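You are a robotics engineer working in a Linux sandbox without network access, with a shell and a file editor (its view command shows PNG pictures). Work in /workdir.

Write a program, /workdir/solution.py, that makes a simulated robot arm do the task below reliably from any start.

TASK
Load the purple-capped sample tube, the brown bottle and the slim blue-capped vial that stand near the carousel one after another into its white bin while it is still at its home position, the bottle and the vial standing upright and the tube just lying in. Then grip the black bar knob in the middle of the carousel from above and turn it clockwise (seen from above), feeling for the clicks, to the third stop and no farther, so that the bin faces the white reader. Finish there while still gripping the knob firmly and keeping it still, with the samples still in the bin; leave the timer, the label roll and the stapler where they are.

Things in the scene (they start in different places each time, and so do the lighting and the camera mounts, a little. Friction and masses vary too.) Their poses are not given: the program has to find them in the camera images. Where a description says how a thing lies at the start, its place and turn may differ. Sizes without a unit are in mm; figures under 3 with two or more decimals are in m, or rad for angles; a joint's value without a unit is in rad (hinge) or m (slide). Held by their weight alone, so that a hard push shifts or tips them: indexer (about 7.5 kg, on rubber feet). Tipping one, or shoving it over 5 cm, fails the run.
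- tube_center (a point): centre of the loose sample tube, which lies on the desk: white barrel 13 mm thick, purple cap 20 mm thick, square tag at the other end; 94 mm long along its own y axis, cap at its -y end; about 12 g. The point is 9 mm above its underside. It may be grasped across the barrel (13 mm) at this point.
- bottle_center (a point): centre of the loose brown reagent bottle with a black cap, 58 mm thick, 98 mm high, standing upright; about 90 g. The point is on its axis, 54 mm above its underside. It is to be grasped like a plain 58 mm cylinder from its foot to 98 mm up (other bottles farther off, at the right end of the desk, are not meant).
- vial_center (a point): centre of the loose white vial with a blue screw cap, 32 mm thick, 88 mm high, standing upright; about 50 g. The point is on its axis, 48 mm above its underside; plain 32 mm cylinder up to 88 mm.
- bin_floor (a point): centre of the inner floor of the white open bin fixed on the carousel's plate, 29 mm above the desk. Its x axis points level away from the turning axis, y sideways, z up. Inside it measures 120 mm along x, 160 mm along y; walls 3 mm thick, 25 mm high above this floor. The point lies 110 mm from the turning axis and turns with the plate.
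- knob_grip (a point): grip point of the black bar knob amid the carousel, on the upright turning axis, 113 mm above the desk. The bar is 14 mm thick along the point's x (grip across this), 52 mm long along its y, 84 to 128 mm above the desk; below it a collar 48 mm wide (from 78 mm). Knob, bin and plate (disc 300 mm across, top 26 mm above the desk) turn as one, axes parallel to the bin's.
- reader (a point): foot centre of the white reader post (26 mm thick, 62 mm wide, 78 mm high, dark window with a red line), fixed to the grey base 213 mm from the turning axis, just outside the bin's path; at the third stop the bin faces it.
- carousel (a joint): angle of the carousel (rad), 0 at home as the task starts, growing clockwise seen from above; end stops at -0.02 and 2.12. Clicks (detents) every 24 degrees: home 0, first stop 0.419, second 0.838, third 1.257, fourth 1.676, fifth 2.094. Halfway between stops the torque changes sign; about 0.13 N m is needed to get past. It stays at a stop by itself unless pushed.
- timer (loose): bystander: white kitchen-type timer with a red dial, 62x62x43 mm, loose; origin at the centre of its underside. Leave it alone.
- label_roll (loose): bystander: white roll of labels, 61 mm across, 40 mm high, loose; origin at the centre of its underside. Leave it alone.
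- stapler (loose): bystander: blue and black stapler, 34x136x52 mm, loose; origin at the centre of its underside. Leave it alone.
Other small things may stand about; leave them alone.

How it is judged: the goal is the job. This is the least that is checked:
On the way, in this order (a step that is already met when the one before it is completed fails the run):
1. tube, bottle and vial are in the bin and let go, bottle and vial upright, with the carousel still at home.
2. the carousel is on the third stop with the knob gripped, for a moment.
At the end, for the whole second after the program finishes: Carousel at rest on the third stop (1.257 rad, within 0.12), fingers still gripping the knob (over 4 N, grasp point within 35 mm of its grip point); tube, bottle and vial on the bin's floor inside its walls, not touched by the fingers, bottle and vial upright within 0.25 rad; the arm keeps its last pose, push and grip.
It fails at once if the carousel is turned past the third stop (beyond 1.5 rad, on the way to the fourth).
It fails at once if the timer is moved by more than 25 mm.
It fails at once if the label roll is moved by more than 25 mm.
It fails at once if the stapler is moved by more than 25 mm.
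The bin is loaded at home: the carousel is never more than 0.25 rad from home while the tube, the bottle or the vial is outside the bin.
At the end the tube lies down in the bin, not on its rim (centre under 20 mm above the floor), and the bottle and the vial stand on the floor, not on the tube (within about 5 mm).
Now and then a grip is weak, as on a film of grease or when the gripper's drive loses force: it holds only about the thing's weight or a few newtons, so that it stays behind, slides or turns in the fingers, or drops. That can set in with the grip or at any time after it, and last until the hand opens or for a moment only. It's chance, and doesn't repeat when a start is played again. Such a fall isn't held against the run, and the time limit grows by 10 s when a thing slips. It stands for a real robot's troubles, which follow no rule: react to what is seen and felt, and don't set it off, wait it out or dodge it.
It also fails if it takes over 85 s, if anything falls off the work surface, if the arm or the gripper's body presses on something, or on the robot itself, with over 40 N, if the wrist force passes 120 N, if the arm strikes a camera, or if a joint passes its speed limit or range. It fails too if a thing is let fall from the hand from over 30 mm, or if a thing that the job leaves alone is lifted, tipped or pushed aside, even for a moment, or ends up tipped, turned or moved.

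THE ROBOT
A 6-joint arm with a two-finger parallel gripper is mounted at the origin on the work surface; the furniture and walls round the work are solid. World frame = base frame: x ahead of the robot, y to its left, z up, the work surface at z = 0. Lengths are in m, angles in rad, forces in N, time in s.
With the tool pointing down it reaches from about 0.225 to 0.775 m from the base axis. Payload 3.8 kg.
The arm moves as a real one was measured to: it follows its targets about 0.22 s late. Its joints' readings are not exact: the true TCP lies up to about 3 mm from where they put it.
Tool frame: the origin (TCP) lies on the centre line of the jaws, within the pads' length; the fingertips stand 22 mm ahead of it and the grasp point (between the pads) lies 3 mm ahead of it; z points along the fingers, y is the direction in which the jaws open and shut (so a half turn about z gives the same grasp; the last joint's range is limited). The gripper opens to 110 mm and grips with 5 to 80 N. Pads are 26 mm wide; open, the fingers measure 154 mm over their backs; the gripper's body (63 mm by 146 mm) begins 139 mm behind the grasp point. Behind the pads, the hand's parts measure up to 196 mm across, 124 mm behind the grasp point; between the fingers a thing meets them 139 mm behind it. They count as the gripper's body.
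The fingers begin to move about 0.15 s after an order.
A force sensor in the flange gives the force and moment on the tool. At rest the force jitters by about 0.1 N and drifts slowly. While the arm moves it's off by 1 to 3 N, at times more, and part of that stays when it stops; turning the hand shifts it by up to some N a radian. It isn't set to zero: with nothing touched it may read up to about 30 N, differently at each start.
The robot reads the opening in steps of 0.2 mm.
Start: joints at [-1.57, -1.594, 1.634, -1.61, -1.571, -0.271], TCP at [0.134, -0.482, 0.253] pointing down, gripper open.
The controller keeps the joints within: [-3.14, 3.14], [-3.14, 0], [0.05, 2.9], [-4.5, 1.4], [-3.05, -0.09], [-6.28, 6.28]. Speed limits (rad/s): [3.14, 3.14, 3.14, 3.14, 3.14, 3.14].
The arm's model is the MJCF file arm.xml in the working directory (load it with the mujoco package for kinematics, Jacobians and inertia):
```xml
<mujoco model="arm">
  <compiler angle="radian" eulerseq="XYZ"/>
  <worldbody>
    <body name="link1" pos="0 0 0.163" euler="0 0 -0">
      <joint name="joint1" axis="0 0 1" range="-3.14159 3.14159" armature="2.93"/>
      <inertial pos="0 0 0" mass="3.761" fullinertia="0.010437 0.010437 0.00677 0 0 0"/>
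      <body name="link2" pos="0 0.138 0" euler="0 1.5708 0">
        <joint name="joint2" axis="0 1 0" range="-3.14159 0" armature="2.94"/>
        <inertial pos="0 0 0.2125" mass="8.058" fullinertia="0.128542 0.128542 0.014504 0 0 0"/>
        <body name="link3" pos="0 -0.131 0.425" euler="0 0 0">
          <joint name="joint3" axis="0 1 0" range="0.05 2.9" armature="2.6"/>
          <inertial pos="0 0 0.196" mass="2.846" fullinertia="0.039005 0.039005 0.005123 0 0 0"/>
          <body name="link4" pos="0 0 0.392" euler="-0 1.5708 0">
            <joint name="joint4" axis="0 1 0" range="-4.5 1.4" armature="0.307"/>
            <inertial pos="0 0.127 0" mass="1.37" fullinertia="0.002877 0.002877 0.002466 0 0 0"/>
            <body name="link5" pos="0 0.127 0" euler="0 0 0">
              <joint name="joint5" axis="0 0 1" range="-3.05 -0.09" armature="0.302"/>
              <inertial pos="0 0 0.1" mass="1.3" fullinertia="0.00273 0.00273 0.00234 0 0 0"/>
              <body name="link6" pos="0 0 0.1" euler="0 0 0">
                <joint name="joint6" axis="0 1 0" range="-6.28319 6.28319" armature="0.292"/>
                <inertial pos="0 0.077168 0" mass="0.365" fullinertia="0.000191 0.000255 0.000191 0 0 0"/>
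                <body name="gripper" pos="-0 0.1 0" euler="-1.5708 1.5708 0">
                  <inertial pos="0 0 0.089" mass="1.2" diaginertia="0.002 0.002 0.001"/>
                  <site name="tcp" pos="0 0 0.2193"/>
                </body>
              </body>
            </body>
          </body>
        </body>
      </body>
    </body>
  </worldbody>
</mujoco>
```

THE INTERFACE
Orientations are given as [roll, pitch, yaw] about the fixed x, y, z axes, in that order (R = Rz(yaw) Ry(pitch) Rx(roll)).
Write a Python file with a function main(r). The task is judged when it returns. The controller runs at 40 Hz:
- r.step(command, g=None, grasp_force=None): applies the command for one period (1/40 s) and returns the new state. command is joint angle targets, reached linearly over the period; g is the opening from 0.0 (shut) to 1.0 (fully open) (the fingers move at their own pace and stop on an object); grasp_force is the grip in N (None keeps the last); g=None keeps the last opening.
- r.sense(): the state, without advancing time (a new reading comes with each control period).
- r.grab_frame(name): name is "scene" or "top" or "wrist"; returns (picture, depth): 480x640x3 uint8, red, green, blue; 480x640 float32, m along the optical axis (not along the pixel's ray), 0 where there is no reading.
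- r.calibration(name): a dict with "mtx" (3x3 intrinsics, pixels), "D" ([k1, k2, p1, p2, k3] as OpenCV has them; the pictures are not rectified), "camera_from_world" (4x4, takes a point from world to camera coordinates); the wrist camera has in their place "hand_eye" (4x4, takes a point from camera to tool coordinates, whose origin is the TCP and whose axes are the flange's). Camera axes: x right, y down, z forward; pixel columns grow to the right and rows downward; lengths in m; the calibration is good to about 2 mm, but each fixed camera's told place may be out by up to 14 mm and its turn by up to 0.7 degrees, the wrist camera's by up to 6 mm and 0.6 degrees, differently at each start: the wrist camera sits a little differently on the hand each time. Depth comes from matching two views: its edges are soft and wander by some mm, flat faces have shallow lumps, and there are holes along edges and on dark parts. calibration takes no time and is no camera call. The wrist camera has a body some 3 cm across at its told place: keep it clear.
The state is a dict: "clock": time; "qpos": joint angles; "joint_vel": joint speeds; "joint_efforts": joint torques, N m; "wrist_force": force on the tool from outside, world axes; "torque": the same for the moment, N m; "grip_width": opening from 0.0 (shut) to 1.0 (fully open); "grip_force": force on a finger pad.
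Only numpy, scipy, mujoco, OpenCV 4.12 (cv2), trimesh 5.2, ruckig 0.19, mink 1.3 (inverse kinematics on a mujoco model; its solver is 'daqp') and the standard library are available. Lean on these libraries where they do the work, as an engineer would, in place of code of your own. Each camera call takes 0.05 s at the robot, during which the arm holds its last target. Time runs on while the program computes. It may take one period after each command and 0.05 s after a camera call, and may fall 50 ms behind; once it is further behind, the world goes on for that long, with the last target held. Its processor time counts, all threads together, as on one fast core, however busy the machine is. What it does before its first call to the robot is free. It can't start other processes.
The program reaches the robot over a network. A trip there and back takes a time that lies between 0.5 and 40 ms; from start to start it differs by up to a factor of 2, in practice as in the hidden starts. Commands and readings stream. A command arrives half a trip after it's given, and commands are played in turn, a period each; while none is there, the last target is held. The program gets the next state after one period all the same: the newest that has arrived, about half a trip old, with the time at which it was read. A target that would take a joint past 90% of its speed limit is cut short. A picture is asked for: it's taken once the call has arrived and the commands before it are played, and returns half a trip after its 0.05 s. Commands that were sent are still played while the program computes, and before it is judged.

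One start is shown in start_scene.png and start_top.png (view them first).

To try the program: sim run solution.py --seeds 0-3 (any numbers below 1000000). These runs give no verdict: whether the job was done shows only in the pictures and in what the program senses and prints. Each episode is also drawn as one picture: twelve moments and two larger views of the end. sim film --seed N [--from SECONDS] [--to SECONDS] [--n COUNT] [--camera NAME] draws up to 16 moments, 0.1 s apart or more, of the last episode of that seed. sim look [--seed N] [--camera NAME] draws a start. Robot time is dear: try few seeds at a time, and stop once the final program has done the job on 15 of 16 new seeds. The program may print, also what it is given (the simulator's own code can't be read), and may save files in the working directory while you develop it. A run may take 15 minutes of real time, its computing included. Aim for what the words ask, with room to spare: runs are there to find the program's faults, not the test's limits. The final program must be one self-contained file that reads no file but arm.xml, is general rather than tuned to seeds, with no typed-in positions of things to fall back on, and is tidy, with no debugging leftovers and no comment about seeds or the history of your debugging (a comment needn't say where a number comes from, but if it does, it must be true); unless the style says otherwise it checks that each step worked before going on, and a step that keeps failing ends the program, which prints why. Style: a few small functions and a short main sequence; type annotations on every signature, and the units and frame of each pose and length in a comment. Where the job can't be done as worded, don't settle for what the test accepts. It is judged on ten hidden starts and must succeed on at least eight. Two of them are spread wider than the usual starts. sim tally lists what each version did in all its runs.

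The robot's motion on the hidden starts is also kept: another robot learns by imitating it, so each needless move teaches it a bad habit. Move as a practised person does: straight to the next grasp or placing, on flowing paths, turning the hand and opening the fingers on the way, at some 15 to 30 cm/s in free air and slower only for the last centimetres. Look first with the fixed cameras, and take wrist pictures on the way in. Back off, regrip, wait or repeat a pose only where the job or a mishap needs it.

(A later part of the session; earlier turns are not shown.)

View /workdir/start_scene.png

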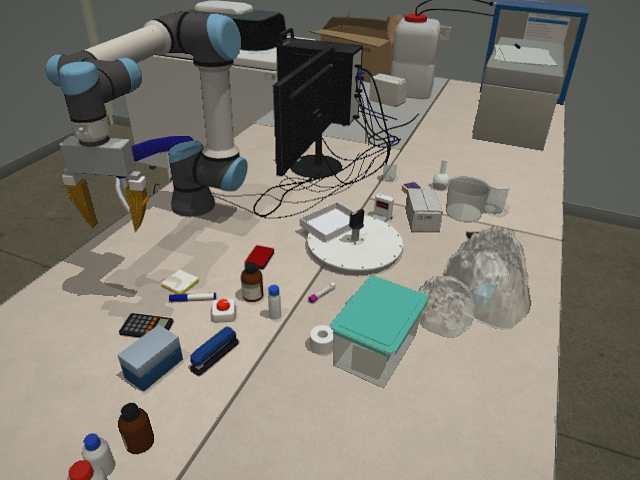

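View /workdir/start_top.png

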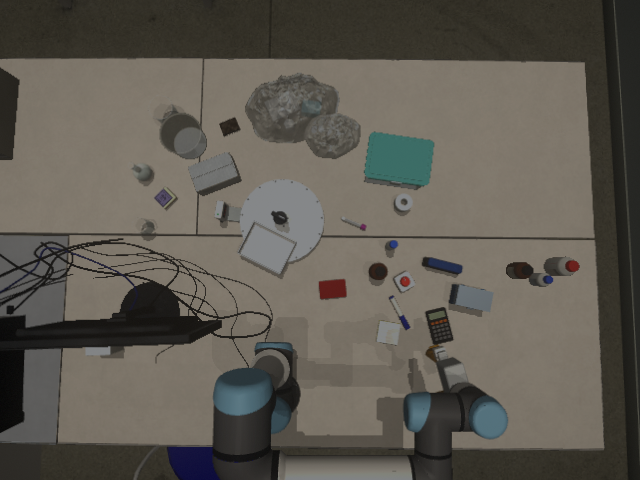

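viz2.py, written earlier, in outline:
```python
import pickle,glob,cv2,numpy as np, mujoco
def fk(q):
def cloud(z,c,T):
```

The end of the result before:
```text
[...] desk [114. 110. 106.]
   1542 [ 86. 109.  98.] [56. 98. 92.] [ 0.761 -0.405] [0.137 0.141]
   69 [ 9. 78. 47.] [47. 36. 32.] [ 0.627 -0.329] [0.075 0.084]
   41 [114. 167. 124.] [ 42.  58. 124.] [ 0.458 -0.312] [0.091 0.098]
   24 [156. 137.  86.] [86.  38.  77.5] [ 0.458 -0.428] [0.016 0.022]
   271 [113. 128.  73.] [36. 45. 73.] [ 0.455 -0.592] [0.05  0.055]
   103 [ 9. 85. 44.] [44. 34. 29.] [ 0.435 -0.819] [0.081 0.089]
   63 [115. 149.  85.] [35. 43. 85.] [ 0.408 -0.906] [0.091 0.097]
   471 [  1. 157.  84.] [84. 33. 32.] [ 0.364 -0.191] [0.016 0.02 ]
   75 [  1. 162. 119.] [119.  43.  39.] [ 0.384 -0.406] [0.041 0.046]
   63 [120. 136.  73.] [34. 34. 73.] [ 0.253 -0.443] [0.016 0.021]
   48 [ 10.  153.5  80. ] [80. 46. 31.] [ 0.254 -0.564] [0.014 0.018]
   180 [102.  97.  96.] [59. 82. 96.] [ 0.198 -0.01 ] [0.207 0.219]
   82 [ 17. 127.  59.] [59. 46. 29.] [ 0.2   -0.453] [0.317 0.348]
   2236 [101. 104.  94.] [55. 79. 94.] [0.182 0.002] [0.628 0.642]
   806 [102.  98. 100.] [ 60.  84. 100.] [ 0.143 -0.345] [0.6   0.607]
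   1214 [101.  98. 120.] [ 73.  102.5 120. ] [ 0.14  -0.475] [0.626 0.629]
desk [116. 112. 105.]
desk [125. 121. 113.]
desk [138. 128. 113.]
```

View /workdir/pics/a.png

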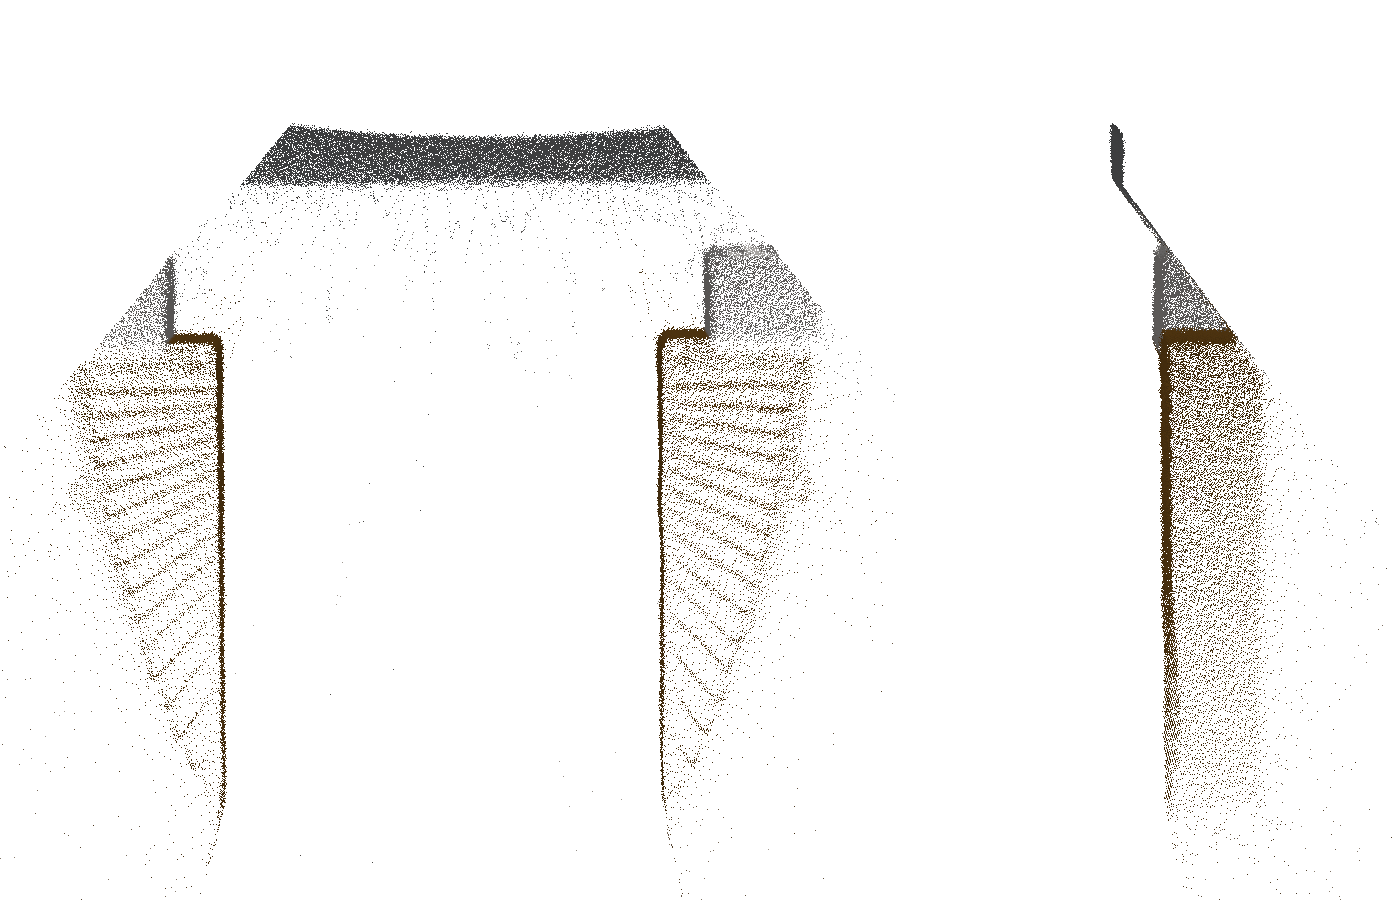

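```bash
cd /workdir; cat > probe2.py <<'E'
import numpy as np, pickle, time, mujoco, cv2
from scipy.spatial.transform import Rotation as Ro
m=mujoco.MjModel.from_xml_path('arm.xml'); dd=mujoco.MjData(m)
def fk(q):
    dd.qpos[:]=q; mujoco.mj_kinematics(m,dd); mujoco.mj_comPos(m,dd); T=np.eye(4); T[:3,:3]=dd.site_xmat[0].reshape(3,3); T[:3,3]=dd.site_xpos[0]; return T
def ik(p,q):
    R=Ro.from_euler('xyz',[np.pi,0,p[3]]).as_matrix(); q=q.copy()
    for _ in range(4):
        T=fk(q); J=np.zeros((6,6)); mujoco.mj_jacSite(m,dd,J[:3],J[3:],0)
        q+=np.linalg.solve(J,np.r_[p[:3]-T[:3,3],Ro.from_matrix(R@T[:3,:3].T).as_rotvec()])
    return q
def main(r):
    d={'state':r.sense()}
    for n in ('scene','top','wrist'):
        d[n]=r.grab_frame(n); d[n+'_cal']=r.calibration(n)
    q=d['state']['qpos'].copy(); T=fk(q); cur=np.r_[T[:3,3],np.arctan2(T[1,0],T[0,0])]
    log=[];pics=[]
    def pic(tag):
        a=r.sense(); f=r.grab_frame('wrist'); pics.append((tag,len(log),a,r.sense(),f))
    def go(p,dur,at=(),g=None,stop=None):
        nonlocal q,cur
        p=np.array(p); n=int(dur*40); c0=cur.copy()
        for i in range(1,n+1):
            s=i/n; s=s**3*(10-15*s+6*s*s); cur=c0+(p-c0)*s; q=ik(cur,q); st=r.step(q,g); log.append((q.copy(),st))
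            if i in at: pic('mv')
            if stop and stop(st): return
    go([.45,-.3,.2,np.pi],2,at=(50,65,78)); go(cur,.6); pic('rest')
    go([.45,-.3,.2,np.pi/2],1.5,g=.4); go(cur,.6); pic('rest')
    go([.38,.04,.2,np.pi/2],2,at=(30,45,60,72)); go(cur,.6); pic('rest')
    go([.45,.0,.2,np.pi],1.5,g=0); go(cur,.6); pic('rest')
    go([.27,-.27,.2,np.pi],1.5); go([.27,-.27,.04,np.pi],1.2,at=(24,)); go(cur,.6); pic('rest')
    f0=r.sense()['wrist_force'][2]
    for i in range(150):
        go(cur-[0,0,.00025,0],.025)
        if r.sense()['wrist_force'][2]-f0>6: break
    go(cur,1.); go(cur+[0,0,.05,0],1.)
    d['log']=log; d['pics']=pics
    pickle.dump(d,open(f'/workdir/data/m{time.time():.3f}.pkl','wb'))
E
sim run probe2.py --seeds 2; sim run probe2.py --seeds 6
cat > viz4.py <<'E'
from viz2 import *
np.set_printoptions(suppress=True,linewidth=200,precision=4)
ims=[]
for f in sorted(glob.glob('data/m*.pkl')):
    d=pickle.load(open(f,'rb')); L=d['log']
    for tag,i,a,b,fr in d['pics']:
        print(tag,i,a['clock'],b['clock'],[round(L[j][1]['clock'],4) for j in range(i,min(i+3,len(L)))])
        if tag=='rest' and len(ims)<9: ims.append(fr[0][...,::-1])
    for j in list(range(0,130,4))+list(range(len(L)-110,len(L)-30,3)):
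        q,s=L[j]; 
        if f==sorted(glob.glob('data/m*.pkl'))[0]: print(j,round(s['clock'],3),fk(q)[:3,3],fk(s['qpos'])[:3,3],s['wrist_force'].round(1),s['torque'].round(3),round(s['grip_width'],3),round(s['grip_force'],1))
cv2.imwrite('pics/a.png',np.vstack([np.hstack(ims[i:i+3]) for i in (0,3,6)]))
E
python viz4.py
```

View /workdir/pics/a.png

```text
seed 2: ran (19.34 s)
  peaks (forces smoothed over 0.04 s; joint_speed as a share of its limit): {'wrist_N': 45.23, 'joint_speed': 0.61}
seed 2 drawn, picture: /workdir/pics/film_11_2.png
1 run
seed 6: ran (19.44 s)
  peaks (forces smoothed over 0.04 s; joint_speed as a share of its limit): {'wrist_N': 45.02, 'joint_speed': 0.61}
seed 6 drawn, picture: /workdir/pics/film_12_6.png
1 run
mv 50 1.475 1.55 [1.575, 1.6, 1.625]
mv 65 1.925 2.0083 [2.0333, 2.0583, 2.0833]
mv 78 2.3333 2.4167 [2.4417, 2.4667, 2.4917]
rest 104 3.0667 3.1417 [3.1667, 3.1917, 3.2167]
rest 188 5.2417 5.325 [5.35, 5.375, 5.4]
mv 218 6.075 6.1583 [6.1833, 6.2083, 6.2333]
mv 233 6.5333 6.6083 [6.6333, 6.6583, 6.6833]
mv 248 6.9833 7.0667 [7.0917, 7.1167, 7.1417]
mv 260 7.3667 7.45 [7.475, 7.5, 7.525]
rest 292 8.25 8.325 [8.35, 8.375, 8.4]
rest 376 10.425 10.5083 [10.5333, 10.5583, 10.5833]
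mv 460 12.6083 12.6917 [12.7167, 12.7417, 12.7667]
rest 508 13.8917 13.9667 [13.9917, 14.0167, 14.0417]
0 0.25 [ 0.1343 -0.4816  0.2531] [ 0.1342 -0.4816  0.2531] [-0.3 -2.  -7.3] [-0.004  0.114 -0.026] 1.0 0.0
4 0.35 [ 0.1349 -0.4812  0.253 ] [ 0.1342 -0.4816  0.2531] [-0.1 -2.  -7.3] [-0.001  0.113 -0.025] 1.0 0.0
8 0.45 [ 0.138  -0.4795  0.2525] [ 0.1344 -0.4815  0.2531] [-0.2 -1.8 -7.5] [-0.005  0.132 -0.031] 1.0 0.0
12 0.55 [ 0.1447 -0.4756  0.2513] [ 0.1355 -0.4809  0.2529] [-0.5 -2.  -6.6] [-0.028  0.149 -0.034] 1.0 0.0
16 0.65 [ 0.1557 -0.4693  0.2495] [ 0.1386 -0.4792  0.2523] [-1.3 -1.6 -7.1] [-0.053  0.198 -0.034] 1.0 0.0
20 0.75 [ 0.1712 -0.4604  0.2469] [ 0.1449 -0.4756  0.2513] [-0.7 -2.9 -7.6] [-0.065  0.208 -0.026] 1.0 0.0
24 0.85 [ 0.1911 -0.4489  0.2435] [ 0.155  -0.4699  0.2496] [-0.9 -2.4 -7. ] [-0.077  0.208 -0.029] 1.0 0.0
28 0.95 [ 0.2147 -0.4353  0.2396] [ 0.1695 -0.4618  0.2472] [-1.1 -2.1 -6.8] [-0.086  0.207 -0.019] 1.0 0.0
32 1.05 [ 0.2414 -0.42    0.2351] [ 0.188  -0.4514  0.2441] [-0.7 -2.7 -6.9] [-0.076  0.199 -0.027] 1.0 0.0
36 1.15 [ 0.27   -0.4035  0.2303] [ 0.2104 -0.4389  0.2404] [-1.2 -2.8 -5.2] [-0.088  0.176 -0.019] 1.0 0.0
40 1.25 [ 0.2995 -0.3866  0.2253] [ 0.2358 -0.4247  0.2362] [-0.9 -2.1 -8.2] [-0.084  0.149 -0.015] 1.0 0.0
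44 1.35 [ 0.3287 -0.3698  0.2204] [ 0.2633 -0.4092  0.2316] [-2.1 -1.6 -9.2] [-0.072  0.105 -0.018] 1.0 0.0
48 1.45 [ 0.3565 -0.3538  0.2157] [ 0.2918 -0.3929  0.2267] [-0.1 -0.2 -9.3] [-0.065  0.066 -0.007] 1.0 0.0
52 1.625 [ 0.3818 -0.3392  0.2115] [ 0.3386 -0.3657  0.2189] [ 1.7  0.1 -8.9] [ 0.071 -0.229  0.011] 1.0 0.0
56 1.725 [ 0.4036 -0.3267  0.2078] [ 0.3572 -0.3546  0.2157] [-0.5 -1.5 -8.3] [-0.12   0.106  0.005] 1.0 0.0
60 1.825 [ 0.4213 -0.3165  0.2048] [ 0.3771 -0.3431  0.2124] [ 0.6  0.3 -8.5] [-0.102  0.038  0.001] 1.0 0.0
64 1.925 [ 0.4346 -0.3089  0.2026] [ 0.3968 -0.3316  0.2091] [-2.3 -0.2 -6.9] [-0.071 -0.028  0.015] 1.0 0.0
68 2.108 [ 0.4434 -0.3038  0.2011] [ 0.4242 -0.3153  0.2044] [ 0.2 -0.1 -8.6] [-0.05  -0.071  0.02 ] 1.0 0.0
72 2.208 [ 0.4482 -0.3011  0.2003] [ 0.4329 -0.3101  0.2029] [-0.9  1.6 -7.6] [-0.089 -0.026  0.01 ] 1.0 0.0
76 2.308 [ 0.4498 -0.3001  0.2   ] [ 0.4402 -0.3058  0.2017] [-0.1  0.6 -7.1] [-0.074 -0.049  0.021] 1.0 0.0
80 2.492 [ 0.45 -0.3   0.2 ] [ 0.4476 -0.3014  0.2004] [-0.9  0.7 -7.6] [-0.086 -0.047  0.019] 1.0 0.0
84 2.592 [ 0.45 -0.3   0.2 ] [ 0.449  -0.3006  0.2002] [-0.8  0.7 -7.4] [-0.101 -0.027  0.013] 1.0 0.0
88 2.692 [ 0.45 -0.3   0.2 ] [ 0.4496 -0.3002  0.2001] [-0.9  0.5 -7.2] [-0.1   -0.005  0.01 ] 1.0 0.0
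92 2.792 [ 0.45 -0.3   0.2 ] [ 0.4498 -0.3001  0.2   ] [-0.7  0.5 -7.5] [-0.098 -0.001  0.009] 1.0 0.0
96 2.892 [ 0.45 -0.3   0.2 ] [ 0.4499 -0.3     0.2   ] [-1.2  0.4 -7.4] [-0.105 -0.006  0.013] 1.0 0.0
100 2.992 [ 0.45 -0.3   0.2 ] [ 0.45 -0.3   0.2 ] [-0.6  0.3 -7. ] [-0.113  0.006  0.017] 1.0 0.0
104 3.167 [ 0.45 -0.3   0.2 ] [ 0.45 -0.3   0.2 ] [-0.6  0.6 -7.3] [-0.109  0.002  0.015] 1.0 0.0
108 3.267 [ 0.45 -0.3   0.2 ] [ 0.45 -0.3   0.2 ] [-1.   0.4 -7.2] [-0.106  0.004  0.004] 1.0 0.0
112 3.367 [ 0.45 -0.3   0.2 ] [ 0.45 -0.3   0.2 ] [-0.7  0.5 -7.2] [-0.104 -0.001  0.018] 0.917 0.0
116 3.467 [ 0.45 -0.3   0.2 ] [ 0.45 -0.3   0.2 ] [-1.1  0.3 -7.2] [-0.107  0.01   0.017] 0.589 0.0
120 3.567 [ 0.45 -0.3   0.2 ] [ 0.45 -0.3   0.2 ] [-0.9  0.7 -7.1] [-0.114  0.001  0.019] 0.423 0.0
124 3.667 [ 0.45 -0.3   0.2 ] [ 0.45 -0.3   0.2 ] [-0.9 -0.7 -6.7] [-0.107  0.018  0.024] 0.402 0.0
128 3.767 [ 0.45 -0.3   0.2 ] [ 0.45 -0.3   0.2 ] [-1.7  0.9 -7.2] [-0.091  0.025  0.02 ] 0.401 0.0
560 15.292 [ 0.27   -0.27    0.0268] [ 0.27   -0.27    0.0291] [-0.9  0.5 -6.6] [-0.107 -0.002  0.008] 0.005 0.0
563 15.367 [ 0.27  -0.27   0.026] [ 0.27   -0.27    0.0283] [-0.7  1.1 -6.6] [-0.107  0.009  0.009] 0.005 0.0
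566 15.442 [ 0.27   -0.27    0.0252] [ 0.27   -0.27    0.0276] [-0.3  0.9 -6.5] [-0.101  0.008  0.01 ] 0.005 0.0
569 15.517 [ 0.27   -0.27    0.0245] [ 0.27   -0.27    0.0268] [-0.8  0.6 -6.4] [-0.104  0.004  0.013] 0.005 0.0
572 15.592 [ 0.27   -0.27    0.0237] [ 0.27  -0.27   0.026] [-0.8  0.8 -6.5] [-0.109  0.005  0.015] 0.005 0.0
575 15.667 [ 0.27  -0.27   0.023] [ 0.27   -0.27    0.0253] [-0.3  1.1 -6.6] [-0.11  -0.001  0.015] 0.005 0.0
578 15.742 [ 0.27   -0.27    0.0222] [ 0.27   -0.27    0.0246] [-0.6  0.9 -6.6] [-0.097  0.006  0.016] 0.005 0.0
581 15.817 [ 0.27   -0.27    0.0215] [ 0.27   -0.27    0.0238] [-0.7  1.  -6.6] [-0.101  0.001  0.012] 0.005 0.0
584 15.892 [ 0.27   -0.27    0.0207] [ 0.27   -0.27    0.0231] [-0.7  0.9 -6.7] [-0.112  0.004  0.013] 0.005 0.0
587 15.967 [ 0.27 -0.27  0.02] [ 0.27   -0.27    0.0223] [-0.6  0.8 -4.2] [0.03  0.07  0.015] 0.005 1.4
590 16.042 [ 0.27   -0.27    0.0195] [ 0.2701 -0.2702  0.0218] [-2.6  4.   5.5] [1.051 0.585 0.006] 0.005 6.1
593 16.117 [ 0.27   -0.27    0.0195] [ 0.2701 -0.2703  0.0213] [-4.6  7.9 16.6] [2.347 1.257 0.007] 0.005 11.5
596 16.192 [ 0.27   -0.27    0.0195] [ 0.2702 -0.2704  0.021 ] [-5.9 11.4 25.1] [3.464 1.856 0.007] 0.005 15.9
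599 16.267 [ 0.27   -0.27    0.0195] [ 0.2702 -0.2705  0.0208] [-7.  13.2 29.9] [4.138 2.223 0.004] 0.005 18.4
602 16.342 [ 0.27   -0.27    0.0195] [ 0.2702 -0.2705  0.0207] [-7.8 14.  32.7] [4.501 2.42  0.005] 0.005 19.7
605 16.417 [ 0.27   -0.27    0.0195] [ 0.2702 -0.2705  0.0207] [-8.  14.9 34.3] [4.697 2.531 0.002] 0.005 20.4
608 16.492 [ 0.27   -0.27    0.0195] [ 0.2703 -0.2705  0.0206] [-8.2 15.2 34.4] [4.79  2.586 0.001] 0.005 20.7
611 16.567 [ 0.27   -0.27    0.0195] [ 0.2702 -0.2705  0.0206] [-8.  15.2 35. ] [4.839 2.618 0.004] 0.005 20.9
614 16.642 [ 0.27   -0.27    0.0195] [ 0.2702 -0.2705  0.0206] [-8.2 15.4 35.2] [4.867 2.626 0.008] 0.005 21.0
617 16.717 [ 0.27   -0.27    0.0195] [ 0.2703 -0.2705  0.0206] [-8.1 15.5 35.3] [4.876 2.634 0.003] 0.005 21.0
620 16.792 [ 0.27   -0.27    0.0195] [ 0.2703 -0.2705  0.0206] [-8.1 15.4 35.2] [4.878 2.635 0.   ] 0.005 21.0
623 16.867 [ 0.27   -0.27    0.0195] [ 0.2703 -0.2705  0.0206] [-8.4 15.1 35.4] [ 4.885  2.634 -0.002] 0.005 21.0
626 16.942 [ 0.27   -0.27    0.0195] [ 0.2703 -0.2705  0.0206] [-8.2 15.6 35.3] [ 4.891  2.646 -0.004] 0.005 21.0
629 17.017 [ 0.27   -0.27    0.0195] [ 0.2703 -0.2705  0.0206] [-8.2 15.5 35.4] [ 4.891  2.647 -0.003] 0.005 21.0
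632 17.092 [ 0.27   -0.27    0.0197] [ 0.2703 -0.2705  0.0206] [-8.3 15.3 35.3] [ 4.887  2.642 -0.001] 0.005 21.0
635 17.167 [ 0.27   -0.27    0.0208] [ 0.2703 -0.2705  0.0206] [-8.4 15.4 35. ] [ 4.844  2.618 -0.001] 0.005 20.9
638 17.242 [ 0.27   -0.27    0.0234] [ 0.2702 -0.2705  0.0208] [-7.6 14.1 30.6] [ 4.391  2.384 -0.005] 0.005 18.8
mv 50 1.4917 1.575 [1.6, 1.625, 1.65]
mv 65 1.95 2.0333 [2.0583, 2.0833, 2.1083]
mv 78 2.3583 2.45 [2.475, 2.5, 2.525]
rest 104 3.1 3.1833 [3.2083, 3.2333, 3.2583]
rest 188 5.2833 5.3667 [5.3917, 5.4167, 5.4417]
mv 218 6.1167 6.2083 [6.2333, 6.2583, 6.2833]
mv 233 6.5833 6.6667 [6.6917, 6.7167, 6.7417]
mv 248 7.0417 7.125 [7.15, 7.175, 7.2]
mv 260 7.425 7.5167 [7.5417, 7.5667, 7.5917]
rest 292 8.3167 8.4 [8.425, 8.45, 8.475]
rest 376 10.5 10.5833 [10.6083, 10.6333, 10.6583]
mv 460 12.6833 12.7667 [12.7917, 12.8167, 12.8417]
rest 508 13.9667 14.0583 [14.0833, 14.1083, 14.1333]
```

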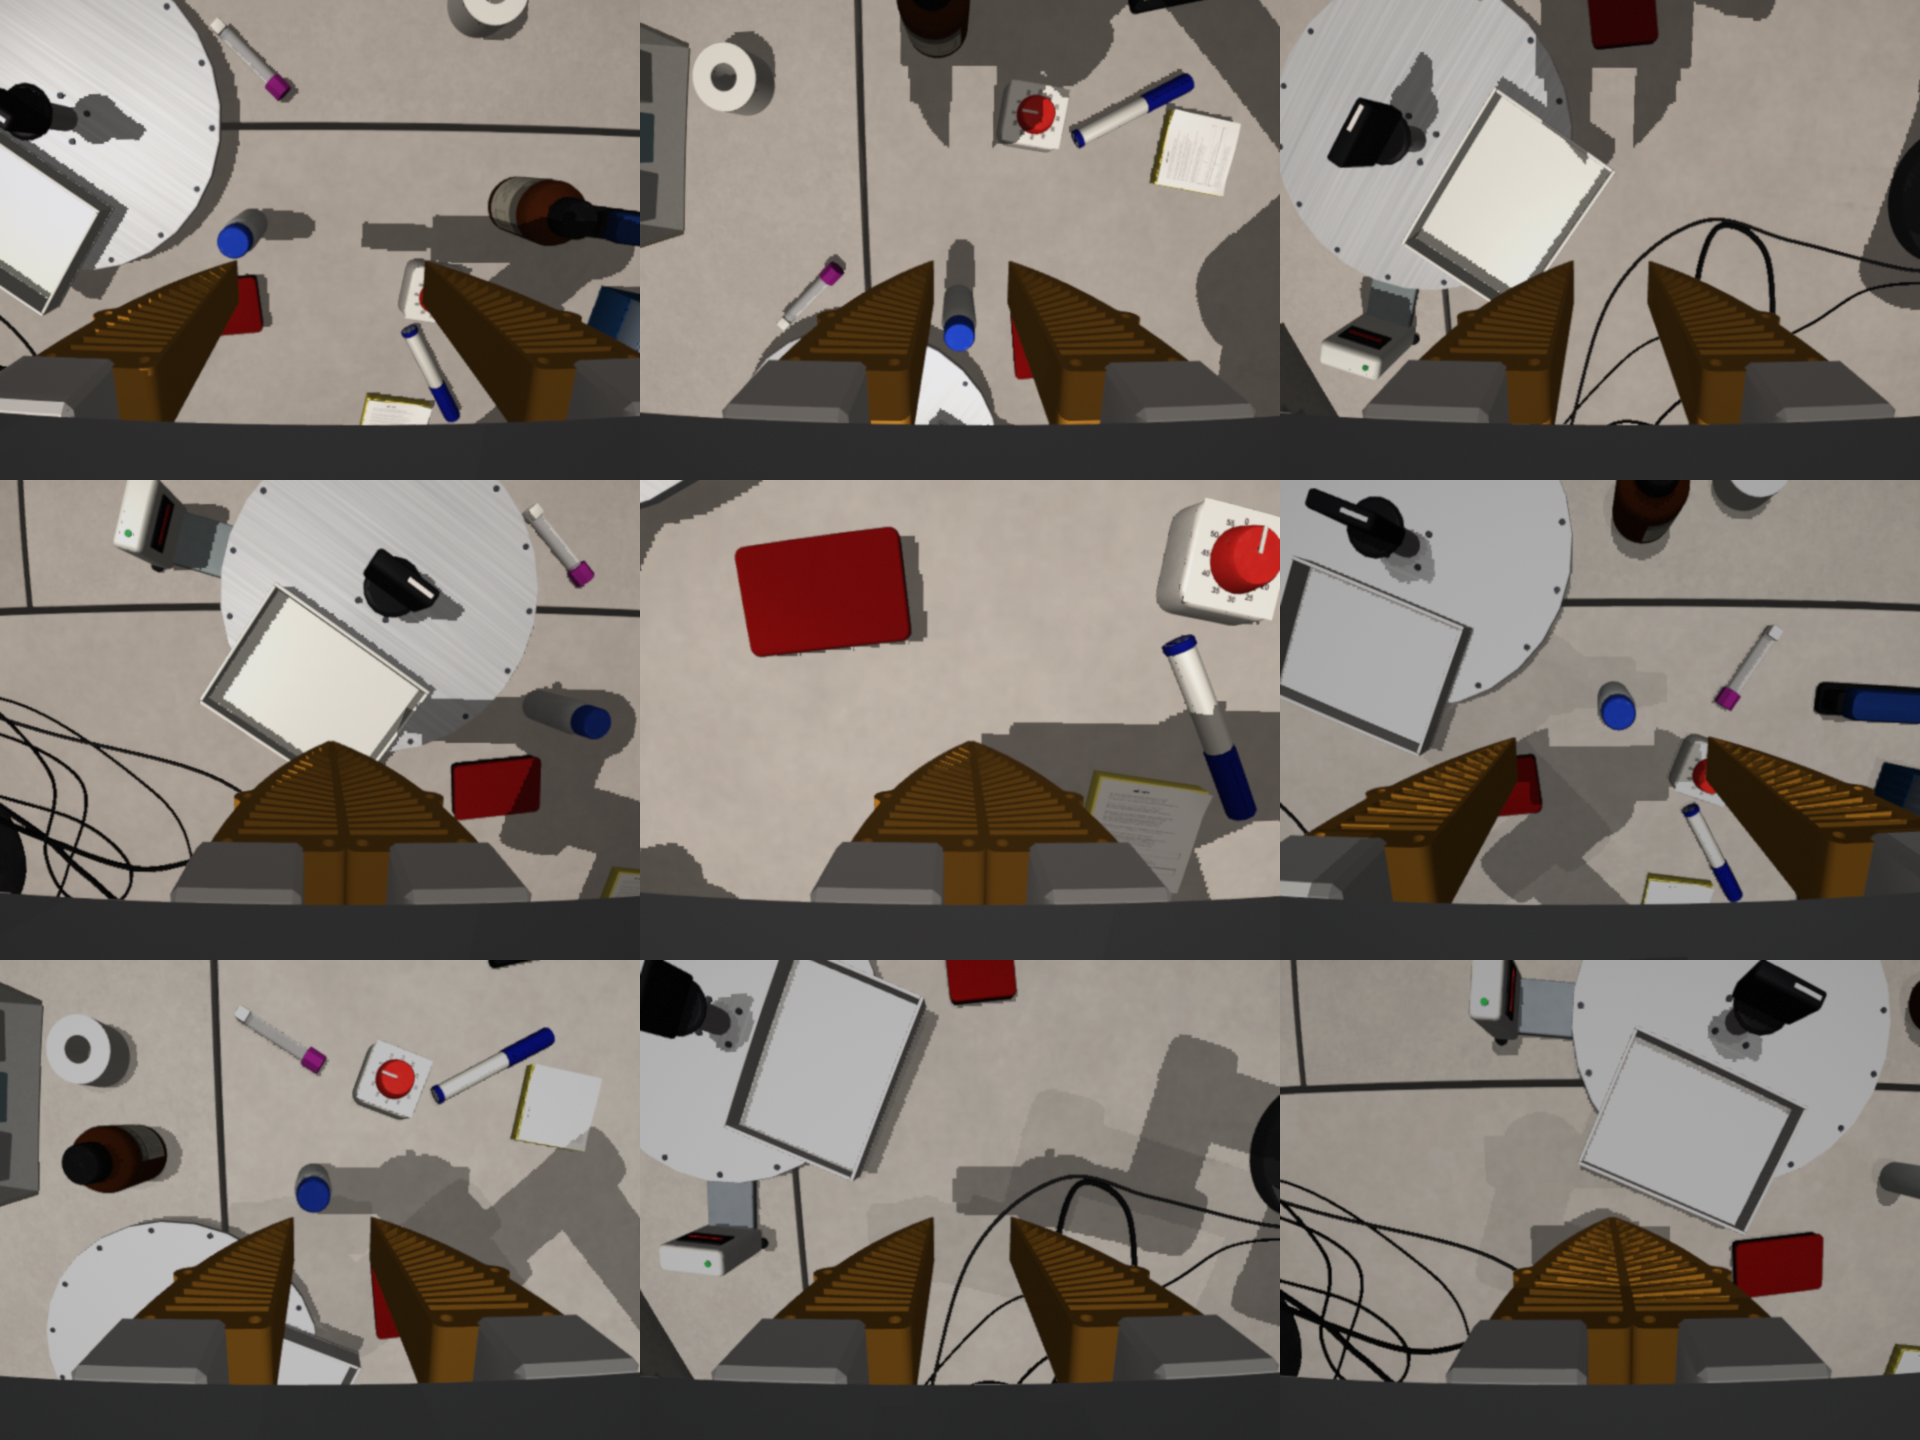

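```bash
cd /workdir; cat > viz5.py <<'E'
from viz2 import *
from scipy.spatial.transform import Rotation as Ro
from scipy.optimize import least_squares
np.set_printoptions(suppress=True,linewidth=200,precision=2)
def calib(rgb,z,c,T,w,verbose=True):
    P=cloud(z,c,c['hand_eye']); hsv=cv2.cvtColor(rgb,cv2.COLOR_RGB2HSV)
    k=(z>0)&(z<.3)&(hsv[...,1]>100)&(hsv[...,0]>10)&(hsv[...,0]<30)
    k=cv2.erode(k.astype(np.uint8),np.ones((9,9)))>0
    F=P[k][::5]; W=P@T[:3,:3].T+T[:3,3]; D=P[(z>.3)&(abs(W[...,2])<.015)][::50]
    def res(x):
        R=Ro.from_rotvec(x[:3]).as_matrix(); f=F@R.T+x[3:]; d=D@R.T+x[3:]
        e=np.c_[f[:,0]+.013,abs(f[:,1])-w/2,f[:,2]+.103]
        return np.r_[-np.min(e,axis=1),.5*(d@T[2,:3]+T[2,3])]
    s=least_squares(res,np.zeros(6),loss='cauchy',f_scale=.001,x_scale=.01); x=s.x
    E=np.eye(4); E[:3,:3]=Ro.from_rotvec(x[:3]).as_matrix(); E[:3,3]=x[3:]
    f=F@E[:3,:3].T+x[3:]; d=D@E[:3,:3].T+x[3:]
    e=np.c_[f[:,0]+.013,abs(f[:,1])-w/2,f[:,2]+.103]; a=e.argmin(1)
    H=E@c['hand_eye']
    if verbose: print('rot',np.degrees(x[:3]),'cam shift',1000*(H-c['hand_eye'])[:3,3],'res',np.array([np.median(e[a==i,i])*1000 for i in range(3)]),np.array([e[a==i,i].std()*1000 for i in range(3)]),np.bincount(a),'desk',round(1000*np.median(d@T[2,:3]+T[2,3]),2))
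    return H
if __name__=='__main__':
  for f in fs:
    d=pickle.load(open(f,'rb')); calib(*d['wrist'],d['wrist_cal'],fk(d['state']['qpos']),.11)
  for f in sorted(glob.glob('data/m*.pkl')):
    d=pickle.load(open(f,'rb')); c=d['wrist_cal']; H=calib(*d['wrist'],c,fk(d['state']['qpos']),.11)
    L=d['log']; ts=np.array([s['clock'] for _,s in L]); qs=np.array([s['qpos'] for _,s in L])
    for tag,i,a,b,(rgb,z) in d['pics']:
        hsv=cv2.cvtColor(rgb,cv2.COLOR_RGB2HSV)
        out=[]
        for HH,dt in ([(c['hand_eye'],0),(H,0)] if tag=='rest' else [(H,0),(H,-.025),(H,-.05),(H,-.075)]):
            T=fk(b['qpos']+dt*b['joint_vel'])@HH
            P=cloud(z,c,T)
            k=(abs(hsv[...,0].astype(int)-113)<6)&(hsv[...,1]>120)&(P[...,2]>.075)&(P[...,2]<.1)&(z>0)
            dk=P[(z>0)&(abs(P[...,2])<.012)][::20]
            if k.sum()>300:
                k=cv2.erode(k.astype(np.uint8),np.ones((3,3)))>0
                v,u=np.nonzero(k); ray=cloud(np.ones((480,640)),c,T)[k]-T[:3,3]; p=T[:3,3]+ray*((.081-T[2,3])/ray[:,2:])
                out.append(np.r_[p.mean(0)[:2],np.percentile(P[k][:,2],70),np.median(dk[:,2])]*1000)
            else: out.append(np.median(dk[:,2])*1000)
        print(tag,i,*[np.round(o,1) for o in out])
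E
python viz5.py
```

```text
rot [ 0.61 -0.04  0.22] cam shift [-4.49  3.47  2.93] res [-0.02  0.01  2.36] [0.73 0.54 0.55] [2083 1490  293] desk 0.17
rot [ 0.27 -0.07  0.17] cam shift [-3.49 -3.15  2.16] res [-0.03  0.06  2.4 ] [0.69 0.54 0.58] [1925 1542  246] desk 0.18
rot [-0.12  0.08 -0.23] cam shift [-5.59  1.18  2.44] res [-0.02 -0.18  4.01] [0.82 0.91 0.53] [2013 1609  186] desk 0.1
rot [ 0.39 -0.09  0.03] cam shift [-0.92  1.62  2.97] res [-0.03  0.11  1.62] [0.67 0.44 0.57] [2061 1653  355] desk 0.24
rot [ 0.11  0.13 -0.28] cam shift [ 2.83  2.51 -1.18] res [-0.03  0.02  1.97] [0.59 0.46 0.58] [1564 1451  147] desk 0.15
rot [ 0.24 -0.09  0.37] cam shift [ 0.26  0.73 -4.48] res [-0.02  0.1   1.45] [0.6  0.41 0.58] [1642 1289  224] desk 0.23
rot [ 0.31 -0.1   0.17] cam shift [-1.52  2.79  5.16] res [-0.02  0.15  1.98] [0.7  0.57 0.58] [1990  591  305] desk 0.19
rot [-0.   -0.3   0.32] cam shift [-0.77 -1.56  3.13] res [-0.02 -0.07  2.85] [0.73 0.57 0.52] [2113 1592  203] desk 0.12
rot [0.04 0.45 0.01] cam shift [-2.35  2.9   3.72] res [-0.02 -0.03  2.55] [0.73 0.59 0.54] [1858 1552  307] desk 0.16
rot [-0.13 -0.03 -0.31] cam shift [-2.68 -1.59  2.83] res [-0.02  0.02  2.6 ] [0.7  0.54 0.59] [1984 1651  271] desk 0.18
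rot [-0.12  0.08 -0.23] cam shift [-5.59  1.18  2.44] res [-0.02 -0.18  4.01] [0.82 0.91 0.53] [2013 1609  186] desk 0.1
mv 50 [ 460.7 -207.3   93.4   -2.5] [ 458.7 -214.8   94.6   -1.4] [ 456.6 -222.2   95.8   -0.2] [ 454.4 -229.7   96.9    1. ]
mv 65 [ 461.8 -216.2   94.1   -2.1] [ 459.4 -219.2   94.8   -1.4] [ 457.1 -222.2   95.5   -0.7] [ 454.8 -225.1   96.2    0. ]
mv 78 [ 457.  -222.5   95.4   -1.2] [ 456.3 -223.1   95.5   -1. ] [ 455.6 -223.6   95.7   -0.8] [ 455.  -224.2   95.8   -0.7]
rest 104 [ 449.8 -225.5   98.1    1.7] [ 455.2 -224.4   95.9   -0.8]
rest 188 [ 454.1 -216.8   98.2    1.6] [ 455.4 -222.6   96.    -1. ]
mv 218 [ 452.5 -210.5   96.1   -0.9] [ 453.5 -216.1   96.    -1. ] [ 454.4 -221.7   95.9   -1.1] [ 455.4 -227.3   95.7   -1.2]
mv 233 [ 452.5 -208.7   96.1   -0.9] [ 454.  -216.2   96.    -0.9] [ 455.2 -223.8   95.9   -1. ] [ 456.4 -231.5   95.7   -1.2]
mv 248 [ 453.  -208.5   95.4   -0.6] [ 454.1 -214.1   95.5   -0.5] [ 455.2 -219.8   95.5   -0.5] [ 456.2 -225.5   95.6   -0.5]
mv 260 -0.3 -0.3 -0.3 -0.3
rest 292 2.4 -0.2
rest 376 [ 448.4 -230.6   98.5    1.9] [ 455.1 -227.5   95.8   -0.4]
mv 460 -11.2 -6.6 -1.6 3.6
rest 508 1.3 -1.1
rot [ 0.31 -0.1   0.17] cam shift [-1.52  2.79  5.16] res [-0.02  0.15  1.98] [0.7  0.57 0.58] [1990  591  305] desk 0.19
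mv 50 [ 471.2 -291.7   94.4   -2.2] [ 466.8 -299.6   95.5   -1.1] [ 462.3 -307.5   96.6    0.1] [ 457.6 -315.4   97.7    1.2]
mv 65 [ 468.9 -302.1   95.4   -1.5] [ 465.1 -305.5   96.1   -0.8] [ 461.3 -308.8   96.7   -0.1] [ 457.5 -312.1   97.4    0.6]
mv 78 [ 462.6 -308.1   96.5   -0.6] [ 461.6 -308.7   96.6   -0.4] [ 460.6 -309.3   96.7   -0.3] [ 459.6 -309.9   96.8   -0.2]
rest 104 4.8 [ 459.9 -309.9   96.8   -0.2]
rest 188 4.4 [ 460.4 -308.    96.9   -0.5]
mv 218 [ 458.8 -298.3   96.9   -0.3] [ 459.8 -303.8   96.8   -0.4] [ 460.8 -309.3   96.7   -0.5] [ 461.7 -314.8   96.6   -0.6]
mv 233 [ 458.5 -295.8   96.6   -0.2] [ 459.9 -303.3   96.6   -0.2] [ 461.2 -310.9   96.5   -0.3] [ 462.3 -318.6   96.4   -0.4]
mv 248 -0.0 -0.0 -0.0 -0.0
mv 260 0.1 0.2 0.2 0.2
rest 292 4.9 0.2
rest 376 5.5 0.1
mv 460 -9.5 -4.4 0.8 5.9
rest 508 5.5 0.2
```

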